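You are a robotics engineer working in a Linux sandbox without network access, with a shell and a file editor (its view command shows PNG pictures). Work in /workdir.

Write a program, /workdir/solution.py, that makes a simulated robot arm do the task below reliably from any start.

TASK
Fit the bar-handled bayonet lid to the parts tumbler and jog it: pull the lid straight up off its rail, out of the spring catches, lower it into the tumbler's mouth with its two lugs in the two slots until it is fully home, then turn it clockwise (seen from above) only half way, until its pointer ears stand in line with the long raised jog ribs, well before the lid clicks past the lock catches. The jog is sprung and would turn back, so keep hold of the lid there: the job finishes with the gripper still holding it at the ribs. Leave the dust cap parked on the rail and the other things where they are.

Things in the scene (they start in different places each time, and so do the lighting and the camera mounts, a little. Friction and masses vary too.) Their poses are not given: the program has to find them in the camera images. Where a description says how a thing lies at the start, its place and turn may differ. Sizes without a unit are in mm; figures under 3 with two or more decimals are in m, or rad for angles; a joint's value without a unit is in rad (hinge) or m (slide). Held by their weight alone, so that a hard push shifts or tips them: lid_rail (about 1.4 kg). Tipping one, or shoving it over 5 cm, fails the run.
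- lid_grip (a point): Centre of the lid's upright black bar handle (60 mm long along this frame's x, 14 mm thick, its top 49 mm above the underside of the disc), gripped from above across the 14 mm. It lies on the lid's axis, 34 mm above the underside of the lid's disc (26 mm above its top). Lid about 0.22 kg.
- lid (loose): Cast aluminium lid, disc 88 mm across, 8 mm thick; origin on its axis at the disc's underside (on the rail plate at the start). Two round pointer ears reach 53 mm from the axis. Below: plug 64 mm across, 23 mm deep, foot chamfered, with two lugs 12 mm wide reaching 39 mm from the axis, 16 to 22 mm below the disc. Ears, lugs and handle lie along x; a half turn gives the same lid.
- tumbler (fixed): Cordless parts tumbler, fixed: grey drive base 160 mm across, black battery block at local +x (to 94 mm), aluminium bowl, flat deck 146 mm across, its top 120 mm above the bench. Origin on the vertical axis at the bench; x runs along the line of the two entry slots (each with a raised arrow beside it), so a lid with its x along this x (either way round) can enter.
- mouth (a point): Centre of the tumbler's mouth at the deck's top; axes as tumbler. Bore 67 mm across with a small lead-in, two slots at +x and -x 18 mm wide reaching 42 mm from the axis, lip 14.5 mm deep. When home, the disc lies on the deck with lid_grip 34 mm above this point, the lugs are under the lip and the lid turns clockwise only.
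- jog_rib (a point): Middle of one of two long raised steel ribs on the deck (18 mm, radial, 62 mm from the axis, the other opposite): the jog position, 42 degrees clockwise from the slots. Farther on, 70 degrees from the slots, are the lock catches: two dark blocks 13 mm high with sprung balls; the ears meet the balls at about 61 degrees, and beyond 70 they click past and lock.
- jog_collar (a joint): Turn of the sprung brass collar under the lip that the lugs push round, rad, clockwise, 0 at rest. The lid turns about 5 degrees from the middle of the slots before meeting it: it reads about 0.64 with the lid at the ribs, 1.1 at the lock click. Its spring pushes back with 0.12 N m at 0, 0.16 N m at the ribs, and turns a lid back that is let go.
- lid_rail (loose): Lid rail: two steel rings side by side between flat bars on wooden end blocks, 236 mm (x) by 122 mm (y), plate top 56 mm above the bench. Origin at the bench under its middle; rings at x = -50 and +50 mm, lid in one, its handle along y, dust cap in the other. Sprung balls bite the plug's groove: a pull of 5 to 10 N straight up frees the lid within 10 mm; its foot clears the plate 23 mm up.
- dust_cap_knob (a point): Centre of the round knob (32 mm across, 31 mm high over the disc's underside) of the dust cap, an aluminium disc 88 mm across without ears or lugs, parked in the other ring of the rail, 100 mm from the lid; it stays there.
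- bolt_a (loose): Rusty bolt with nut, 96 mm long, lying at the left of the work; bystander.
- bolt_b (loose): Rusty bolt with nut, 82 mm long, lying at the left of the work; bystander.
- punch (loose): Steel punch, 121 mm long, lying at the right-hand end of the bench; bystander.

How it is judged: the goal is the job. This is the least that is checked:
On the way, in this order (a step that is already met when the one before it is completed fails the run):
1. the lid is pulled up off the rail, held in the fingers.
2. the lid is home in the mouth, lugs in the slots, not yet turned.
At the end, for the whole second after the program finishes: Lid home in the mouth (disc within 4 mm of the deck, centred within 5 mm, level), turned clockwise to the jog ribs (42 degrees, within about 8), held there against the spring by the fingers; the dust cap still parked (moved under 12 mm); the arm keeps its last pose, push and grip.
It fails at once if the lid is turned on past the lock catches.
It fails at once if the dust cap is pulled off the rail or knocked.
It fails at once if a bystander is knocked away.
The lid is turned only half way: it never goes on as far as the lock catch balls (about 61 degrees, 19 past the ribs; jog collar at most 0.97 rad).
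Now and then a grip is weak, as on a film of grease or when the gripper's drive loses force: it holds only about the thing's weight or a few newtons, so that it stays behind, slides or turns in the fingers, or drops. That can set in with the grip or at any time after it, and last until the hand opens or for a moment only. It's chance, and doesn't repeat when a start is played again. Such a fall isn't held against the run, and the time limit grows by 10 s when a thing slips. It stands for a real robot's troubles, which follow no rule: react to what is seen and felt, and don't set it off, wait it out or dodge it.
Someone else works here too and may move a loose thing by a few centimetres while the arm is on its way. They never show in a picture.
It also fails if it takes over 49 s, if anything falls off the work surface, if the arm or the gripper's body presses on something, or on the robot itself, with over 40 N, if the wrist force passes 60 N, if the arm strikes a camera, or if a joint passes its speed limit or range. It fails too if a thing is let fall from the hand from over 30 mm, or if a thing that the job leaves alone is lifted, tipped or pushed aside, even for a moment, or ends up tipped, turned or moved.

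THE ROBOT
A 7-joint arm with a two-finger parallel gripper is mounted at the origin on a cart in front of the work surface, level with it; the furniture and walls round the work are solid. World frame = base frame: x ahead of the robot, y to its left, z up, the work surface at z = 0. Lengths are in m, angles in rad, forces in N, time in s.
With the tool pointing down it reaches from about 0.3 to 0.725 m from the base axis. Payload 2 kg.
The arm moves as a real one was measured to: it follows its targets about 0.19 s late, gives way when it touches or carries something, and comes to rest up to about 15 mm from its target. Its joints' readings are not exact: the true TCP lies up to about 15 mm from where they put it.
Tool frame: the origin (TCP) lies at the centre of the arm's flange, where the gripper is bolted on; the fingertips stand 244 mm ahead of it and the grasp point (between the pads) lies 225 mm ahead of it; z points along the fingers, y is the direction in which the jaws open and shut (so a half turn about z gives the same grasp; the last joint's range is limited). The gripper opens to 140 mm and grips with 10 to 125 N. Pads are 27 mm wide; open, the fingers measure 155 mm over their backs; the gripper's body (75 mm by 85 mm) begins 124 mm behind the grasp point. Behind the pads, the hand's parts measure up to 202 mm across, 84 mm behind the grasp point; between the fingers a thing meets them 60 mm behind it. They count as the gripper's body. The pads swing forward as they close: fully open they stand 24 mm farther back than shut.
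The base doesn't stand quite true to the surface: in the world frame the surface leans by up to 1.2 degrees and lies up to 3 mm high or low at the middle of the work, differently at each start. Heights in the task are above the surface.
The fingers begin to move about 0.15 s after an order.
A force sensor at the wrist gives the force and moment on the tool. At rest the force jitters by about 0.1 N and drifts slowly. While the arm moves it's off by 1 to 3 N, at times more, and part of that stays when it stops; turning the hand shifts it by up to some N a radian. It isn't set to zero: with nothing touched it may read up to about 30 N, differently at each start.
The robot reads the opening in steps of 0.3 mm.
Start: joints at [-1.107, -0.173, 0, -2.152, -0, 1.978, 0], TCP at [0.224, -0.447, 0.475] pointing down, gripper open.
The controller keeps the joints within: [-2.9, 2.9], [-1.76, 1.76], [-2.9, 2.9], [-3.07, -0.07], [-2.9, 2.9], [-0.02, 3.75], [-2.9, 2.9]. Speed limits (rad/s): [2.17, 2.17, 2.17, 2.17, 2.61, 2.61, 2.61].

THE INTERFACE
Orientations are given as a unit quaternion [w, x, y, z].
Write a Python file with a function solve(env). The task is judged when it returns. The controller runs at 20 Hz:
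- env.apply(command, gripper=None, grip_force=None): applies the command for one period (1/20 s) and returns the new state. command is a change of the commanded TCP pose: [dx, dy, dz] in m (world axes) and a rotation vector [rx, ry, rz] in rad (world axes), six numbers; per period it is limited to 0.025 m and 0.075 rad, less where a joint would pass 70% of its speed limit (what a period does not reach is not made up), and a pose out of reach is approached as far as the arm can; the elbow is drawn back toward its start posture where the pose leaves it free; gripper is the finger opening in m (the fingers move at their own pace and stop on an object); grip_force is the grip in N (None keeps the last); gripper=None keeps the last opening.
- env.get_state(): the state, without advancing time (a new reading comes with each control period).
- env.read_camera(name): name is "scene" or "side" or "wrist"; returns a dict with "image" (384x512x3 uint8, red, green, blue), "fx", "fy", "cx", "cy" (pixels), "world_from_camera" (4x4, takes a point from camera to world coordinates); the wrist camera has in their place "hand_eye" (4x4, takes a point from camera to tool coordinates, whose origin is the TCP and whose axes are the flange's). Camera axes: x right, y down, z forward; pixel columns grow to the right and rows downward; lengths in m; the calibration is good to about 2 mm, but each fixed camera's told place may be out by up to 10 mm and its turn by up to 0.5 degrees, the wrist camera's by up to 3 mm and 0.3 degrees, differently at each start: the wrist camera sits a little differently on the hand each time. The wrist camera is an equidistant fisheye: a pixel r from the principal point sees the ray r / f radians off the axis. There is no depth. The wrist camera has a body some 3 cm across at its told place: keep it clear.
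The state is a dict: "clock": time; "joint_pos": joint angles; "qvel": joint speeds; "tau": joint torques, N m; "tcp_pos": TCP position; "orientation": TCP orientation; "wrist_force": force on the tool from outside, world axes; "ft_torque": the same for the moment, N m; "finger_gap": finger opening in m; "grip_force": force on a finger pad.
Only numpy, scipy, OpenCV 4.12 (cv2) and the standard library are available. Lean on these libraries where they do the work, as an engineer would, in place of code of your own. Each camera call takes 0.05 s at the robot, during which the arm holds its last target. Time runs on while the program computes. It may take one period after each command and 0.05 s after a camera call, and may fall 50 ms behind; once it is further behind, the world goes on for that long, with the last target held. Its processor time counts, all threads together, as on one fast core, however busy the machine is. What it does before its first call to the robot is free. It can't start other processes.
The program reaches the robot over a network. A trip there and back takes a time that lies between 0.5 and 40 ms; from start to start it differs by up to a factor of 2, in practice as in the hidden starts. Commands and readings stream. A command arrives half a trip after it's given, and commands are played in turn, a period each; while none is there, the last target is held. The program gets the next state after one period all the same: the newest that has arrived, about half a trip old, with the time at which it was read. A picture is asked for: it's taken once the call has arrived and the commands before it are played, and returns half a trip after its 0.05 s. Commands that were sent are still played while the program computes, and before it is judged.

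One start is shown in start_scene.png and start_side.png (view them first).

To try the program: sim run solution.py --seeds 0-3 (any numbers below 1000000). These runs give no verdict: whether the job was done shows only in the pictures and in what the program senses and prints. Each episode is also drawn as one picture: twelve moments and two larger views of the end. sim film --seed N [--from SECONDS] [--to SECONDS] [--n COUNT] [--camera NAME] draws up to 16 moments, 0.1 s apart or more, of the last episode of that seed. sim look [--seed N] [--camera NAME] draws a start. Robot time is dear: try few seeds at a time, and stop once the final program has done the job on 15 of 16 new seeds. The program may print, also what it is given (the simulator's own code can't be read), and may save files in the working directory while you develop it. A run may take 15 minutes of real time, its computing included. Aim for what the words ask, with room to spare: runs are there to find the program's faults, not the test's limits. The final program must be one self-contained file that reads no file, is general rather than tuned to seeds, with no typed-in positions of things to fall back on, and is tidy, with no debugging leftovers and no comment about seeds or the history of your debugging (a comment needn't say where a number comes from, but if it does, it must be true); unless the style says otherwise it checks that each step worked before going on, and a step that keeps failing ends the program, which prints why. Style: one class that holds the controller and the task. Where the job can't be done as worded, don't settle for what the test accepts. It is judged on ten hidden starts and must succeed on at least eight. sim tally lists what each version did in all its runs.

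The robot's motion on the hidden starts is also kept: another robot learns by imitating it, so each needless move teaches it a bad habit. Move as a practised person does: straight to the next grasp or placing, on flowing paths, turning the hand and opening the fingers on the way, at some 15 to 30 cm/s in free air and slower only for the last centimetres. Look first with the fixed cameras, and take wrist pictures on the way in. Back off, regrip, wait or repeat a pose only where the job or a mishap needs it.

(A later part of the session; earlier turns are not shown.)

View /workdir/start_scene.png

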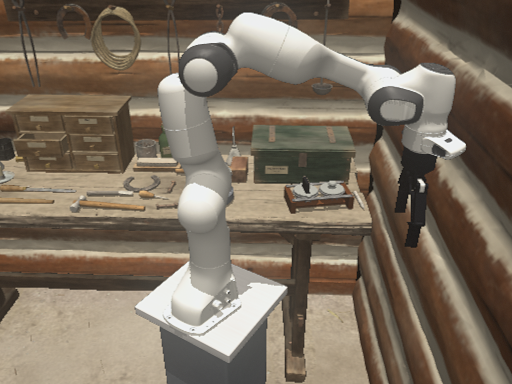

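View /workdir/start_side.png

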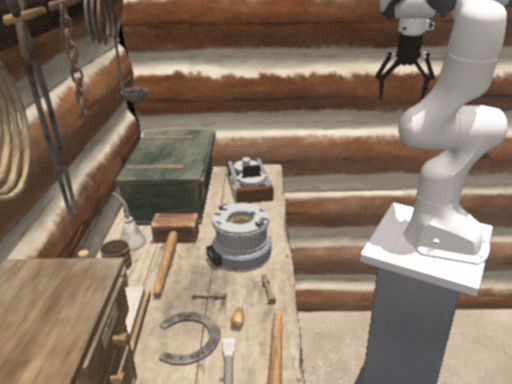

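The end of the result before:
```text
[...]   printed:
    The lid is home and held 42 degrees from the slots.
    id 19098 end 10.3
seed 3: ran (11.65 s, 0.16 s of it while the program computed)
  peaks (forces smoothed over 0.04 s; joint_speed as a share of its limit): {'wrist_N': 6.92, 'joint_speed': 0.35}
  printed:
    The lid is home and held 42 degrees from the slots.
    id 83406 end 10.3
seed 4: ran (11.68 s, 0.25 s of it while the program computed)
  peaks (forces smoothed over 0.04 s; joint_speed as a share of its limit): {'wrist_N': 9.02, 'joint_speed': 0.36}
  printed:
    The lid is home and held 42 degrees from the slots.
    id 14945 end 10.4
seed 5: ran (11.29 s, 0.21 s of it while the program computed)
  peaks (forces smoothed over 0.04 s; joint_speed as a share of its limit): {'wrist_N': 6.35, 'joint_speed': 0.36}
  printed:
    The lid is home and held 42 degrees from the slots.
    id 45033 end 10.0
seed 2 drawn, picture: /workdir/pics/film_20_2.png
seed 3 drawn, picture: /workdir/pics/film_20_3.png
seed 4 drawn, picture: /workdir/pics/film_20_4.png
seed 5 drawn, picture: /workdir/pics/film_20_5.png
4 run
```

```bash
cd /workdir; python3 an.py 19098 3.3 20 2;  python3 an.py 83406,14945,45033 | cut -c1-130
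```

View /workdir/v.png

```text
== 19098
0.28 --- survey (array([531.2, 126.9,  56.0]), np.float32(0.6712446), array([432.1, 330.4, 120.0]), np.float32(0.38417447))
0.28 --- grasp 
2.37 lid [539.8  95.1  59.0] yaw 16.4 tilt [-0.0  0.1] s 0.91 | 0.4488959014415741
2.74 lid [540.2  44.0  54.7] yaw 18.3 tilt [0.0 0.0] s 0.30 | 0.3566778302192688
3.02 lid [542.9  98.4  52.3] yaw 16.4 tilt [-0.1  0.1] s 0.73 | 0.5898155570030212
3.26 lid [541.7  97.8  51.3] yaw 16.2 tilt [-0.2 -0.1] s 0.67 | 0.5798893570899963
3.36    [541.3 105.5 155.5] y16.3 e[-0.3  7.7 33.2  0.9  0.3  0.1] tr[ 2.5  4.7 -0.5  0.2 -0.1  0.7] F[0.0 0.0 0.0] M[0.0 0.0 0.0] g60.0 0
3.46    [541.9 103.9 138.3] y16.5 e[ 0.2  6.1 30.8  1.0  0.6  0.3] tr[ 2.5  3.5 -1.2  0.1 -0.1  0.7] F[0.0 0.9 0.5] M[ 0.5 -0.2 -1.1] g60.0 0
3.53 lid [540.5  99.3  52.7] yaw 16.4 tilt [-0.3  0.1] s 0.70 | 0.5216625332832336
3.63    [542.5 101.6 114.3] y16.9 e[ 1.4  3.1 17.1  1.0  0.7  0.6] tr[ 2.2  2.5 -1.2  0.1 -0.1  0.5] F[-0.3 -0.3 -0.0] M[-2.2  1.2 -0.4] g60.0 0
3.73    [541.8 101.6 105.3] y17.1 e[ 0.9  2.9 14.1  1.0  0.8  0.7] tr[ 2.0  1.3 -1.8 -0.1 -0.2  0.3] F[-0.6 -0.1  0.4] M[ 2.4  2.3 -0.1] g60.0 0
3.83    [541.8 101.4  98.4] y17.1 e[ 1.1  2.4 11.4  0.9  0.7  0.7] tr[ 1.9  0.0 -2.1 -0.2 -0.3  0.0] F[-0.7  1.0  1.6] M[ 2.2  0.7 -1.5] g60.0 0
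3.93    [541.4 100.7  92.3] y16.9 e[0.9 1.4 5.6 0.8 0.6 0.5] tr[ 1.6 -1.1 -2.2 -0.3 -0.4 -0.3] F[0.4 0.9 0.9] M[ 2.2  1.8 -0.5] g60.0 0
4.03    [540.8  99.8  88.1] y16.7 e[0.3 0.6 1.4 0.6 0.6 0.2] tr[ 1.4 -1.7 -2.5 -0.4 -0.5 -0.5] F[ 0.8  0.1 -0.2] M[ 1.6  2.8 -0.3] g60.0 0
4.13    [540.4  99.2  86.2] y16.5 e[-0.1 -0.0 -0.6  0.5  0.6  0.1] tr[ 1.4 -2.0 -2.7 -0.5 -0.6 -0.5] F[-0.4  0.2  0.8] M[ 1.4  4.9 -1.0] g43.9 0
4.23    [540.6  99.0  85.6] y16.4 e[ 0.1 -0.2 -1.1  0.4  0.5 -0.1] tr[ 1.5 -2.0 -2.4 -0.6 -0.7 -0.6] F[-0.5  0.4  1.2] M[1.9 3.3 0.7] g19.0 0
4.28 --- pull 
4.33    [540.8  99.7  86.0] y16.4 e[-0.3  0.5 -3.7 -0.1  0.0  0.0] tr[ 0.8 -1.7 -1.4 -0.9 -1.1 -0.5] F[-0.3  1.7  0.5] M[39.6 36.6  0.3] g12.3 60
4.43    [540.6  99.8  85.9] y16.4 e[ -0.4   0.7 -10.8  -0.2   0.0   0.1] tr[ 0.9 -1.9 -1.4 -0.9 -1.1 -0.5] F[-0.1  1.1  1.5] M[24.6 20.9 -2.0] g12.3 60
4.53    [540.7  99.7  86.0] y16.5 e[ -0.4   0.6 -17.7  -0.3  -0.0   0.1] tr[ 1.1 -2.1 -1.4 -0.9 -1.1 -0.5] F[-0.6  1.5 -0.9] M[31.5 26.6 -0.7] g12.3 60
4.63    [541.1  99.3  86.7] y16.5 e[  0.0   0.1 -24.0  -0.4  -0.1   0.1] tr[ 1.2 -2.2 -1.4 -0.8 -1.1 -0.6] F[-0.8  1.2 -1.6] M[26.1 40.5 -0.7] g12.3 60
4.73    [541.9  99.5  88.8] y16.5 e[  0.8   0.3 -28.9  -0.5  -0.3   0.2] tr[ 1.1 -2.3 -1.4 -0.8 -1.1 -0.6] F[-0.8  1.7 -3.0] M[52.0 68.7 -2.6] g12.3 59
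4.83    [541.5  99.5  92.0] y16.6 e[  0.4   0.3 -32.7  -0.6  -0.4   0.2] tr[ 0.9 -2.3 -1.4 -0.7 -1.0 -0.6] F[-0.7  2.5 -3.6] M[61.6 57.0 -3.9] g12.3 59
4.97 held [540.8  98.8  65.0] yaw 16.5 tilt [-0.1  0.4] s 0.70 | [ -0.8  -0.1 -31.9] yaw -0.0 tilt [ 0.0 -0.0]
4.97 --- carry 
5.02    [542.1  98.9 105.1] y16.3 e[  1.0  -0.2 -28.1  -0.8  -0.7  -0.1] tr[ 0.8 -2.4  0.8 -0.7 -1.0 -0.7] F[-1.3  1.0 -2.8] M[ 6.7 14.1  3.2] g12.3 60
5.12    [545.1  96.9 114.1] y16.1 e[  4.0  -2.2 -33.6  -0.9  -1.2  -0.3] tr[ 0.5 -2.3  3.5 -0.6 -0.9 -0.6] F[-0.0 -0.3 -2.8] M[ 9.3 -0.7 -0.2] g12.3 60
5.22    [545.9  94.6 124.1] y15.8 e[  4.8  -4.6 -44.1  -1.1  -1.3  -0.6] tr[ 0.0 -2.0  4.9 -0.6 -0.9 -0.6] F[ 0.0 -0.0 -3.8] M[ 4.7  4.5 -1.1] g12.3 60
5.32    [545.7  93.3 138.0] y15.5 e[  5.9  -8.5 -54.7  -1.2  -1.1  -0.7] tr[-0.3 -1.6  5.5 -0.5 -0.8 -0.6] F[ 0.3  0.9 -4.4] M[ 6.9  6.1 -2.0] g12.3 60
5.42    [545.5  93.4 157.6] y15.4 e[ 13.7 -25.7 -50.4  -1.3  -0.8   0.0] tr[-0.7 -1.2  6.0 -0.5 -0.8 -0.5] F[-1.4  1.5 -2.7] M[ 0.9  3.0 -0.4] g12.3 60
5.52    [544.5  97.7 181.2] y15.4 e[ 26.3 -50.2 -32.5  -1.2  -0.8   1.4] tr[-0.9 -0.9  6.3 -0.5 -0.8 -0.4] F[-1.5 -1.4 -0.5] M[-18.1  -8.0  -0.5] g12.3 60
5.60 held [542.6 101.5 156.6] yaw 15.4 tilt [-0.6  0.8] s 0.74 | [ -1.0   0.2 -31.6] yaw 0.0 tilt [ 0.0 -0.0]
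5.60 deck [436.7 312.2 123.4] yaw 3.2 tilt [-0.5 -0.3] s 0.83 | False
5.70    [533.8 129.2 212.1] y14.9 e[ 28.0 -44.2  -3.2  -0.8  -1.4   2.5] tr[-1.4 -0.6  6.6 -0.5 -0.8 -0.4] F[ 0.2  1.4 -0.1] M[22.0 14.3  1.8] g12.3 60
5.80    [525.5 150.6 217.9] y14.3 e[ 29.8 -43.0   1.9  -0.7  -1.5   3.3] tr[-2.4  0.1  6.5 -0.4 -0.7 -0.5] F[ 0.7  0.5 -1.1] M[ 7.4  3.4 -0.2] g12.3 60
5.92 held [517.9 166.9 187.2] yaw 13.5 tilt [-1.2  0.4] s 0.79 | [ -1.1   0.1 -31.1] yaw 0.0 tilt [ 0.0 -0.0]
5.92 deck [437.8 311.1 123.2] yaw 3.1 tilt [-0.3 -0.3] s 0.82 | True
5.97    [507.4 190.1 217.1] y12.1 e[ 28.2 -37.7   0.8  -0.6  -1.1   3.4] tr[-2.7  0.1  6.4 -0.4 -0.7 -0.5] F[-0.8  2.1 -2.3] M[18.8  6.6 -1.9] g12.3 60
6.08    [496.8 210.2 215.6] y11.1 e[ 27.5 -38.1  -0.8  -0.6  -0.9   3.8] tr[-3.5 -0.1  6.3 -0.4 -0.7 -0.6] F[-1.7  0.7 -0.3] M[9.2 4.3 2.0] g12.3 60
6.17    [487.0 228.6 214.9] y9.6 e[ 28.6 -42.0  -1.1  -0.6  -0.8   3.9] tr[-4.2  0.0  6.4 -0.4 -0.6 -0.7] F[ 0.3  1.2 -1.3] M[5.5 1.0 1.1] g12.3 60
6.26 held [483.4 234.5 182.7] yaw 9.1 tilt [-0.8  0.5] s 0.70 | [ -0.7  -0.4 -32.3] yaw -0.0 tilt [ 0.0 -0.0]
6.26 deck [437.1 314.0 125.5] yaw 3.5 tilt [-0.1 -0.3] s 0.83 | True
6.36    [468.1 264.4 215.1] y7.2 e[ 18.2 -24.4  -0.1  -0.5  -0.9   2.4] tr[-4.9 -0.5  6.5 -0.3 -0.6 -0.7] F[-2.0  3.8 -2.1] M[42.1 16.3  0.6] g12.3 60
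6.46    [460.2 278.0 215.1] y6.4 e[ 15.2 -21.2   2.2  -0.5  -0.9   2.1] tr[-6.0 -0.7  6.7 -0.3 -0.5 -0.9] F[-0.1  1.5 -1.3] M[18.0  6.7  0.1] g12.3 60
6.56    [453.2 289.1 215.0] y5.4 e[ 12.8 -19.7   7.7  -0.5  -0.9   1.6] tr[-6.8 -1.2  6.9 -0.3 -0.4 -1.1] F[ 1.4  0.1 -2.4] M[15.0  0.9  0.5] g12.3 60
6.64 held [450.4 291.9 183.2] yaw 5.1 tilt [-0.8  0.5] s 0.70 | [ -1.1   0.1 -31.7] yaw -0.0 tilt [ 0.1 -0.0]
6.64 deck [436.6 313.7 127.0] yaw 3.6 tilt [-0.0  0.0] s 0.88 | True
6.74    [441.2 303.3 212.7] y4.1 e[ 3.0 -9.8 12.2 -0.6 -0.6  0.6] tr[-6.9 -1.3  6.6 -0.2 -0.4 -1.1] F[ 0.8  1.5 -2.1] M[25.4  9.5  1.7] g12.3 60
6.84    [436.4 306.5 210.2] y3.7 e[-1.3 -7.3 14.6 -0.7 -0.4  0.2] tr[-6.5 -0.3  5.3 -0.1 -0.3 -1.2] F[ 0.7  0.9 -0.8] M[18.5 -0.8  0.9] g12.3 60
6.89 --- insert 
6.94    [432.4 308.3 206.0] y3.4 e[-5.2 -5.4 11.1 -0.9 -0.0 -0.1] tr[-4.9  1.3  4.3 -0.0 -0.2 -1.2] F[ 0.0  0.9 -0.7] M[13.4  4.2  0.8] g12.3 60
7.04    [431.0 310.0 200.7] y3.3 e[-6.6 -3.7  6.7 -0.9  0.3 -0.2] tr[-2.4  3.0  4.3  0.1 -0.2 -1.2] F[-0.6  1.1 -2.0] M[16.1  2.8  0.5] g12.3 60
7.14    [432.0 310.7 196.7] y3.3 e[-5.6 -3.0  3.4 -0.8  0.4 -0.3] tr[ 0.3  4.5  4.3  0.3 -0.3 -1.1] F[ 1.2  0.7 -1.3] M[15.9 -5.2  1.2] g12.3 60
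7.24    [433.8 310.7 193.9] y3.1 e[-3.8 -2.9  1.4 -0.7  0.5 -0.4] tr[ 2.3  5.6  4.3  0.4 -0.4 -1.0] F[-0.1  0.1 -1.4] M[12.6 -9.0 -0.3] g12.3 60
7.34    [435.4 310.9 192.2] y3.0 e[-2.3 -2.8  0.5 -0.5  0.4 -0.5] tr[ 3.7  6.8  4.3  0.5 -0.4 -0.8] F[-0.9  0.6 -2.0] M[ 9.7 -9.1  1.2] g12.3 60
7.42 held [434.9 310.4 160.0] yaw 3.0 tilt [0.4 0.5] s 0.60 | [ -0.6  -0.4 -32.0] yaw -0.0 tilt [ 0.1 -0.0]
7.42 deck [436.4 313.9 125.6] yaw 3.8 tilt [-0.0 -0.0] s 0.86 | True
7.52    [436.5 312.5 190.8] y3.1 e[-0.9 -1.3 -0.1 -0.4  0.3 -0.7] tr[ 4.2  7.6  4.3  0.5 -0.5 -0.6] F[ 0.2  0.8 -2.1] M[12.8 -9.5  1.0] g12.3 60
7.62    [436.5 313.5 190.5] y3.2 e[-1.0 -0.4  3.6 -0.3  0.3 -0.6] tr[ 4.6  7.9  4.3  0.6 -0.5 -0.4] F[-0.1  0.2 -1.5] M[11.6 -4.4  2.1] g12.3 60
7.72    [436.9 314.5 190.0] y3.2 e[-0.5  0.6  7.1 -0.2  0.2 -0.6] tr[ 4.9  8.0  4.3  0.6 -0.6 -0.2] F[-0.2  0.3 -2.1] M[11.8 -4.5  2.1] g12.3 60
7.82    [437.9 315.6 188.3] y3.2 e[ 0.5  1.7  9.4 -0.1  0.2 -0.6] tr[ 5.0  7.7  4.3  0.6 -0.6  0.0] F[-0.6  0.5 -1.3] M[10.9 -4.7  1.0] g12.3 60
7.92    [439.0 316.6 185.4] y3.2 e[ 1.6  2.8  8.9 -0.0  0.2 -0.6] tr[ 4.7  6.9  4.3  0.7 -0.6  0.2] F[-0.3  0.0 -1.4] M[11.1 -6.7  1.5] g12.3 60
8.02    [439.7 317.2 181.6] y3.3 e[ 2.3  3.3  5.9  0.1  0.2 -0.5] tr[ 4.0  5.7  4.3  0.7 -0.6  0.4] F[ 0.2  0.4 -1.1] M[13.4 -9.1  1.1] g12.3 60
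8.12    [439.6 316.7 178.2] y3.5 e[ 2.2  2.8  6.5  0.1  0.3 -0.3] tr[ 3.2  4.6  4.3  0.6 -0.7  0.6] F[ 0.4  0.8 -1.0] M[10.7 -6.6  0.9] g12.3 60
8.22    [439.2 315.8 175.7] y3.6 e[ 1.8  1.9  8.1  0.0  0.3 -0.2] tr[ 2.5  3.6  4.3  0.6 -0.7  0.7] F[-0.3  0.2 -1.6] M[ 8.9 -6.1  0.7] g12.3 60
8.32    [438.9 315.2 173.1] y3.7 e[ 1.5  1.3  9.4  0.1  0.3 -0.1] tr[ 1.8  3.0  4.3  0.6 -0.8  0.8] F[ 0.0  0.6 -1.6] M[10.6 -6.7  1.1] g12.3 60
8.42    [438.2 314.7 169.8] y3.8 e[ 0.8  0.9 10.1  0.1  0.2 -0.0] tr[ 1.8  3.0  4.3  0.6 -0.8  0.8] F[ 0.5  0.0 -1.6] M[ 8.8 -5.8  1.6] g12.3 60
8.52    [437.4 314.4 165.9] y3.8 e[-0.0  0.5 10.3  0.2  0.2  0.0] tr[ 1.8  3.0  4.3  0.6 -0.8  0.8] F[ 0.0 -0.2 -1.5] M[ 8.4 -4.0  1.8] g12.3 60
8.62    [436.7 314.3 161.9] y3.8 e[-0.7  0.4 10.2  0.2  0.2  0.0] tr[ 1.8  3.0  4.3  0.6 -0.9  0.8] F[-0.4 -0.1 -2.5] M[ 8.5 -4.4  1.1] g12.3 60
8.72    [436.4 314.4 157.8] y3.9 e[-1.1  0.5 10.2  0.2  0.2  0.1] tr[ 1.8  3.0  4.3  0.6 -0.9  0.8] F[ 0.2  0.3 -2.5] M[ 8.5 -5.2  1.2] g12.3 60
8.82    [436.2 314.5 153.8] y3.9 e[-1.3  0.6 10.1  0.3  0.2  0.1] tr[ 1.8  3.0  4.3  0.5 -0.9  0.7] F[ 0.4 -0.3 -1.7] M[ 8.6 -5.1  1.1] g12.3 60
8.87 --- jog 
8.92    [437.3 315.2 153.0] y3.8 e[-0.1  1.3 11.3  0.4  0.0  0.3] tr[ 1.8  3.0  4.3  0.5 -0.9  0.7] F[-0.2 -0.3  2.9] M[ 1.4 24.1  6.3] g12.3 60
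9.02    [437.7 315.4 152.9] y3.8 e[ 0.3  1.6 11.2  0.5 -0.1  1.9] tr[ 1.8  3.0  4.3  0.5 -0.9  0.7] F[-0.7 -0.4  4.3] M[ 1.0 44.7  6.1] g12.3 60
9.12    [437.8 315.4 152.9] y3.8 e[ 0.4  1.5 11.2  0.4 -0.1  4.7] tr[ 1.8  3.0  4.3  0.5 -0.9  0.7] F[-1.0  0.1  4.8] M[19.0 59.8  8.8] g12.3 60
9.22    [437.9 315.3 152.9] y2.8 e[ 0.5  1.4 11.2  0.4 -0.1  7.6] tr[ 1.8  3.0  4.3  0.5 -0.9  0.6] F[-0.8 -0.3  4.1] M[14.1 59.3  8.2] g12.3 60
9.32    [438.2 315.1 152.9] y0.3 e[ 0.8  1.2 11.2  0.4 -0.1  9.8] tr[ 1.8  3.0  4.3  0.5 -0.9  0.3] F[-2.5 -2.6  7.5] M[-57.8  92.4  22.6] g12.3 61
9.42    [438.9 314.1 152.9] y-3.3 e[ 1.5  0.2 11.2  0.4 -0.1 11.3] tr[ 1.8  3.0  4.3  0.5 -0.9 -0.1] F[-3.2 -2.9  8.6] M[-79.2 111.4  28.3] g12.3 61
9.52    [439.4 313.3 153.0] y-7.9 e[ 2.0 -0.6 11.3  0.4 -0.2 12.0] tr[ 1.8  3.0  4.3  0.5 -0.9 -0.5] F[-4.9 -4.8  9.1] M[-95.3 172.0  33.3] g12.3 61
9.62    [439.2 312.9 153.1] y-13.0 e[ 1.8 -1.0 11.4  0.4 -0.2 11.9] tr[ 1.8  3.0  4.3  0.5 -0.9 -1.0] F[-4.0 -4.6  8.6] M[-110.2  139.8   33.4] g12.3 61
9.72    [439.1 312.6 153.2] y-18.5 e[ 1.7 -1.3 11.5  0.4 -0.2 11.1] tr[ 1.8  3.0  4.3  0.5 -0.9 -1.4] F[-2.9 -4.8  9.8] M[-110.3  143.7   36.0] g12.3 61
9.82    [439.0 312.4 153.3] y-23.8 e[ 1.6 -1.5 11.6  0.4 -0.2  9.7] tr[ 1.8  3.0  4.3  0.5 -0.9 -1.7] F[-4.3 -5.4  8.1] M[-116.5  140.2   36.8] g12.3 61
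9.92    [438.9 312.2 153.4] y-28.7 e[ 1.5 -1.6 11.7  0.4 -0.2  7.7] tr[ 1.8  3.0  4.3  0.5 -0.9 -1.9] F[-4.4 -5.5  9.2] M[-119.3  136.2   37.4] g12.3 61
10.02    [438.9 312.1 153.5] y-32.8 e[ 1.5 -1.8 11.8  0.4 -0.2  5.1] tr[ 1.8  3.0  4.3  0.5 -0.9 -2.1] F[-5.0 -4.4 10.8] M[-127.6  149.7   37.9] g12.3 61
10.12    [438.7 311.9 153.6] y-36.0 e[ 1.2 -1.9 11.9  0.4 -0.2  2.2] tr[ 1.8  3.0  4.3  0.5 -0.9 -2.2] F[-4.1 -5.5  9.0] M[-124.0  146.5   38.5] g12.3 61
10.22    [438.4 312.0 153.6] y-37.8 e[ 1.0 -1.9 11.9  0.4 -0.2  0.4] tr[ 1.8  3.0  4.3  0.5 -0.9 -2.2] F[-4.2 -5.1  9.6] M[-122.5  140.5   37.1] g12.3 61
10.30 held [438.1 312.5 121.1] yaw -38.1 tilt [-0.2 -0.4] s 0.68 | [ -0.6   0.0 -32.5] yaw -0.0 tilt [ 0.1 -0.0]
10.30 deck [435.2 313.7 124.4] yaw 3.8 tilt [-0.0 -0.0] s 0.84 | True
== 83406
0.28 --- survey (array([466.0, 210.8,  56.0]), np.float32(0.69853467), array([620.3, -34.4, 120.0]), np.float32(0.42305246))
0.28 --- grasp 
2.55 lid [468.2 211.0  52.1] yaw 20.7 tilt [-0.2  0.3] s 0.78 | 0.6730856895446777
2.92 lid [469.6 212.4  54.6] yaw 21.1 tilt [-0.1  0.2] s 0.91 | 0.44958963990211487
3.18 lid [470.0 213.6  55.4] yaw 19.4 tilt [-0.2  0.2] s 0.65 | 0.6042905449867249
3.40 lid [469.3 215.2  55.7] yaw 19.4 tilt [-0.3  0.3] s 0.67 | 0.519087016582489
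3.67 lid [468.2 216.9  56.1] yaw 20.1 tilt [-0.3  0.3] s 0.68 | 0.46833035349845886
4.42 --- pull 
5.13 held [468.3 216.3  69.8] yaw 20.1 tilt [-0.1  0.3] s 0.71 | [ -1.2  -0.8 -32.7] yaw 0.0 tilt [0.0 0.0]
5.13 --- carry 
5.85 held [489.9 187.8 175.7] yaw 21.7 tilt [-1.5  0.9] s 0.79 | [ -1.3  -0.8 -33.8] yaw 0.0 tilt [-0.0  0.0]
5.85 deck [646.0 -45.4 124.8] yaw 9.4 tilt [-0.0  0.2] s 0.27 | False
6.22 held [529.9 108.3 184.3] yaw 27.3 tilt [-1.7  0.3] s 0.81 | [ -1.2  -0.8 -33.6] yaw 0.0 tilt [-0.0  0.0]
6.22 deck [634.6 -44.6 130.9] yaw 36.1 tilt [-0.1 -0.2] s 0.82 | False
6.59 held [576.4  33.2 187.0] yaw 32.0 tilt [-1.5  0.3] s 0.66 | [ -1.1  -0.7 -34.8] yaw 0.0 tilt [-0.1  0.1]
6.59 deck [633.6 -46.9 130.4] yaw 36.6 tilt [-0.2 -0.0] s 0.85 | True
6.96 held [616.1 -24.5 187.9] yaw 34.8 tilt [-1.4  0.7] s 0.60 | [ -1.1  -0.7 -34.6] yaw 0.0 tilt [-0.1  0.1]
6.96 deck [633.6 -48.0 130.6] yaw 37.1 tilt [-0.1  0.0] s 0.91 | True
7.21 --- insert 
7.58 held [634.0 -48.0 161.4] yaw 37.3 tilt [-0.0  0.7] s 0.43 | [ -0.7   0.2 -36.3] yaw 0.0 tilt [-0.1  0.0]
7.58 deck [634.0 -49.3 125.3] yaw 36.4 tilt [-0.0 -0.0] s 0.85 | True
8.93 --- jog 
10.34 held [635.7 -46.6 119.3] yaw -5.4 tilt [ 0.1 -0.4] s 0.40 | [ -0.8   0.0 -36.7] yaw 0.0 tilt [-0.1  0.0]
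10.34 deck [632.7 -48.0 124.8] yaw 36.5 tilt [-0.0 -0.0] s 0.99 | True
== 14945
0.34 --- survey (array([507.3, 109.8,  56.0]), np.float32(0.6118263), array([432.4, 281.9, 120.0]), np.float32(0.42510545))
0.34 --- grasp 
2.32 lid [462.0 115.0  48.6] yaw 32.5 tilt [0.0 0.1] s 0.35 | 0.38185399770736694
2.69 lid [525.1  95.9  54.4] yaw 21.4 tilt [-0.1  0.1] s 0.74 | 0.37712526321411133
3.02 lid [525.4  96.2  54.2] yaw 20.1 tilt [-0.2  0.5] s 0.71 | 0.5895799994468689
3.24 lid [524.5  97.6  55.8] yaw 20.1 tilt [-0.3  0.5] s 0.71 | 0.5661765336990356
3.52 lid [523.6  99.0  54.7] yaw 20.7 tilt [-0.4  0.6] s 0.72 | 0.5465990304946899
4.33 --- pull 
5.06 held [524.2  97.8  70.7] yaw 20.7 tilt [-0.2  0.5] s 0.72 | [ -1.0  -0.2 -31.7] yaw -0.0 tilt [ 0.0 -0.0]
5.06 --- carry 
5.48 held [528.0  92.4 115.9] yaw 19.8 tilt [-0.5  1.0] s 0.66 | [ -1.0  -0.4 -31.6] yaw -0.0 tilt [ 0.0 -0.0]
5.48 deck [444.5 269.7 120.6] yaw 3.6 tilt [-0.1  0.1] s 0.81 | False
5.86 held [519.1 119.3 179.1] yaw 18.1 tilt [-1.1  0.7] s 0.78 | [ -1.2  -0.8 -31.0] yaw -0.0 tilt [ 0.0 -0.0]
5.86 deck [446.4 268.9 120.8] yaw 2.9 tilt [-0.0  0.2] s 0.82 | True
6.13 held [493.3 184.2 183.2] yaw 13.3 tilt [-0.9  0.5] s 0.68 | [ -1.1  -0.8 -30.8] yaw -0.0 tilt [ 0.0 -0.0]
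6.13 deck [446.5 268.9 123.2] yaw 2.8 tilt [-0.1  0.0] s 0.82 | True
6.51 held [462.0 246.5 180.4] yaw 6.2 tilt [-0.7  0.5] s 0.74 | [ -0.9  -0.4 -31.4] yaw -0.0 tilt [ 0.0 -0.0]
6.51 deck [446.4 269.7 125.8] yaw 2.5 tilt [-0.0 -0.0] s 0.87 | True
6.76 --- insert 
7.44 held [445.1 268.4 158.5] yaw 2.0 tilt [0.2 0.4] s 0.54 | [ -0.7  -0.0 -32.7] yaw -0.1 tilt [ 0.1 -0.0]
7.44 deck [445.7 271.2 125.6] yaw 2.5 tilt [-0.0 -0.1] s 0.90 | True
8.89 --- jog 
10.38 held [448.6 273.7 121.6] yaw -39.4 tilt [-0.3 -0.6] s 0.49 | [ -1.1   0.4 -31.7] yaw -0.0 tilt [ 0.0 -0.0]
10.38 deck [444.8 272.9 125.3] yaw 2.4 tilt [-0.0  0.0] s 0.92 | True
== 45033
0.34 --- survey (array([516.8, 150.9,  56.0]), np.float32(0.71645916), array([607.4, -11.8, 120.0]), np.float32(0.43752936))
0.34 --- grasp 
2.47 lid [524.9 136.6  52.2] yaw 18.2 tilt [-0.1  0.2] s 0.80 | 0.623210072517395
3.12 lid [526.4 138.1  50.9] yaw 15.7 tilt [-0.2  0.1] s 0.79 | 0.5517756342887878
3.35 lid [525.5 139.0  51.6] yaw 15.3 tilt [-0.2  0.0] s 0.75 | 0.5164693593978882
3.63 lid [524.8 140.8  50.7] yaw 15.8 tilt [-0.2  0.1] s 0.71 | 0.47127029299736023
4.38 --- pull 
5.07 held [525.4 140.6  62.7] yaw 15.8 tilt [-0.2  0.4] s 0.72 | [ -0.7   0.4 -32.4] yaw -0.0 tilt [-0.0  0.0]
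5.07 --- carry 
5.34 held [529.9 136.4  88.2] yaw 15.2 tilt [-0.9  0.7] s 0.70 | [ -1.0   0.1 -31.5] yaw -0.0 tilt [-0.0  0.0]
5.34 deck [616.5 -26.2 123.0] yaw 16.4 tilt [-0.6 -0.2] s 0.84 | False
5.82 held [538.9 118.5 175.3] yaw 15.0 tilt [-1.2  1.2] s 0.70 | [ -1.4   0.6 -30.9] yaw -0.0 tilt [-0.0 -0.0]
5.82 deck [617.9 -29.5 122.8] yaw 16.1 tilt [-0.2 -0.2] s 0.89 | True
6.15 held [570.7  47.0 189.7] yaw 15.0 tilt [-1.9  1.0] s 0.64 | [ -1.2   0.3 -31.1] yaw -0.1 tilt [-0.0 -0.0]
6.15 deck [617.6 -32.3 123.7] yaw 16.2 tilt [-0.1 -0.1] s 0.87 | True
6.53 held [603.1 -11.3 183.2] yaw 15.5 tilt [-1.4  1.0] s 0.66 | [ -1.2   0.4 -30.4] yaw -0.1 tilt [ 0.0 -0.0]
6.53 deck [616.6 -31.7 122.7] yaw 16.4 tilt [ 0.0 -0.0] s 0.89 | True
6.78 --- insert 
7.20 held [615.9 -30.2 155.7] yaw 16.5 tilt [0.4 0.6] s 0.57 | [ -1.0   1.1 -31.7] yaw -0.1 tilt [ 0.0 -0.0]
7.20 deck [616.6 -32.5 119.7] yaw 16.2 tilt [-0.0 -0.0] s 0.95 | True
8.55 --- jog 
9.98 held [619.6 -29.9 114.0] yaw -25.7 tilt [-0.2 -0.6] s 0.53 | [ -1.2   1.3 -32.3] yaw -0.1 tilt [ 0.0 -0.1]
9.98 deck [616.5 -29.6 118.5] yaw 16.2 tilt [-0.1 -0.1] s 0.95 | True
```

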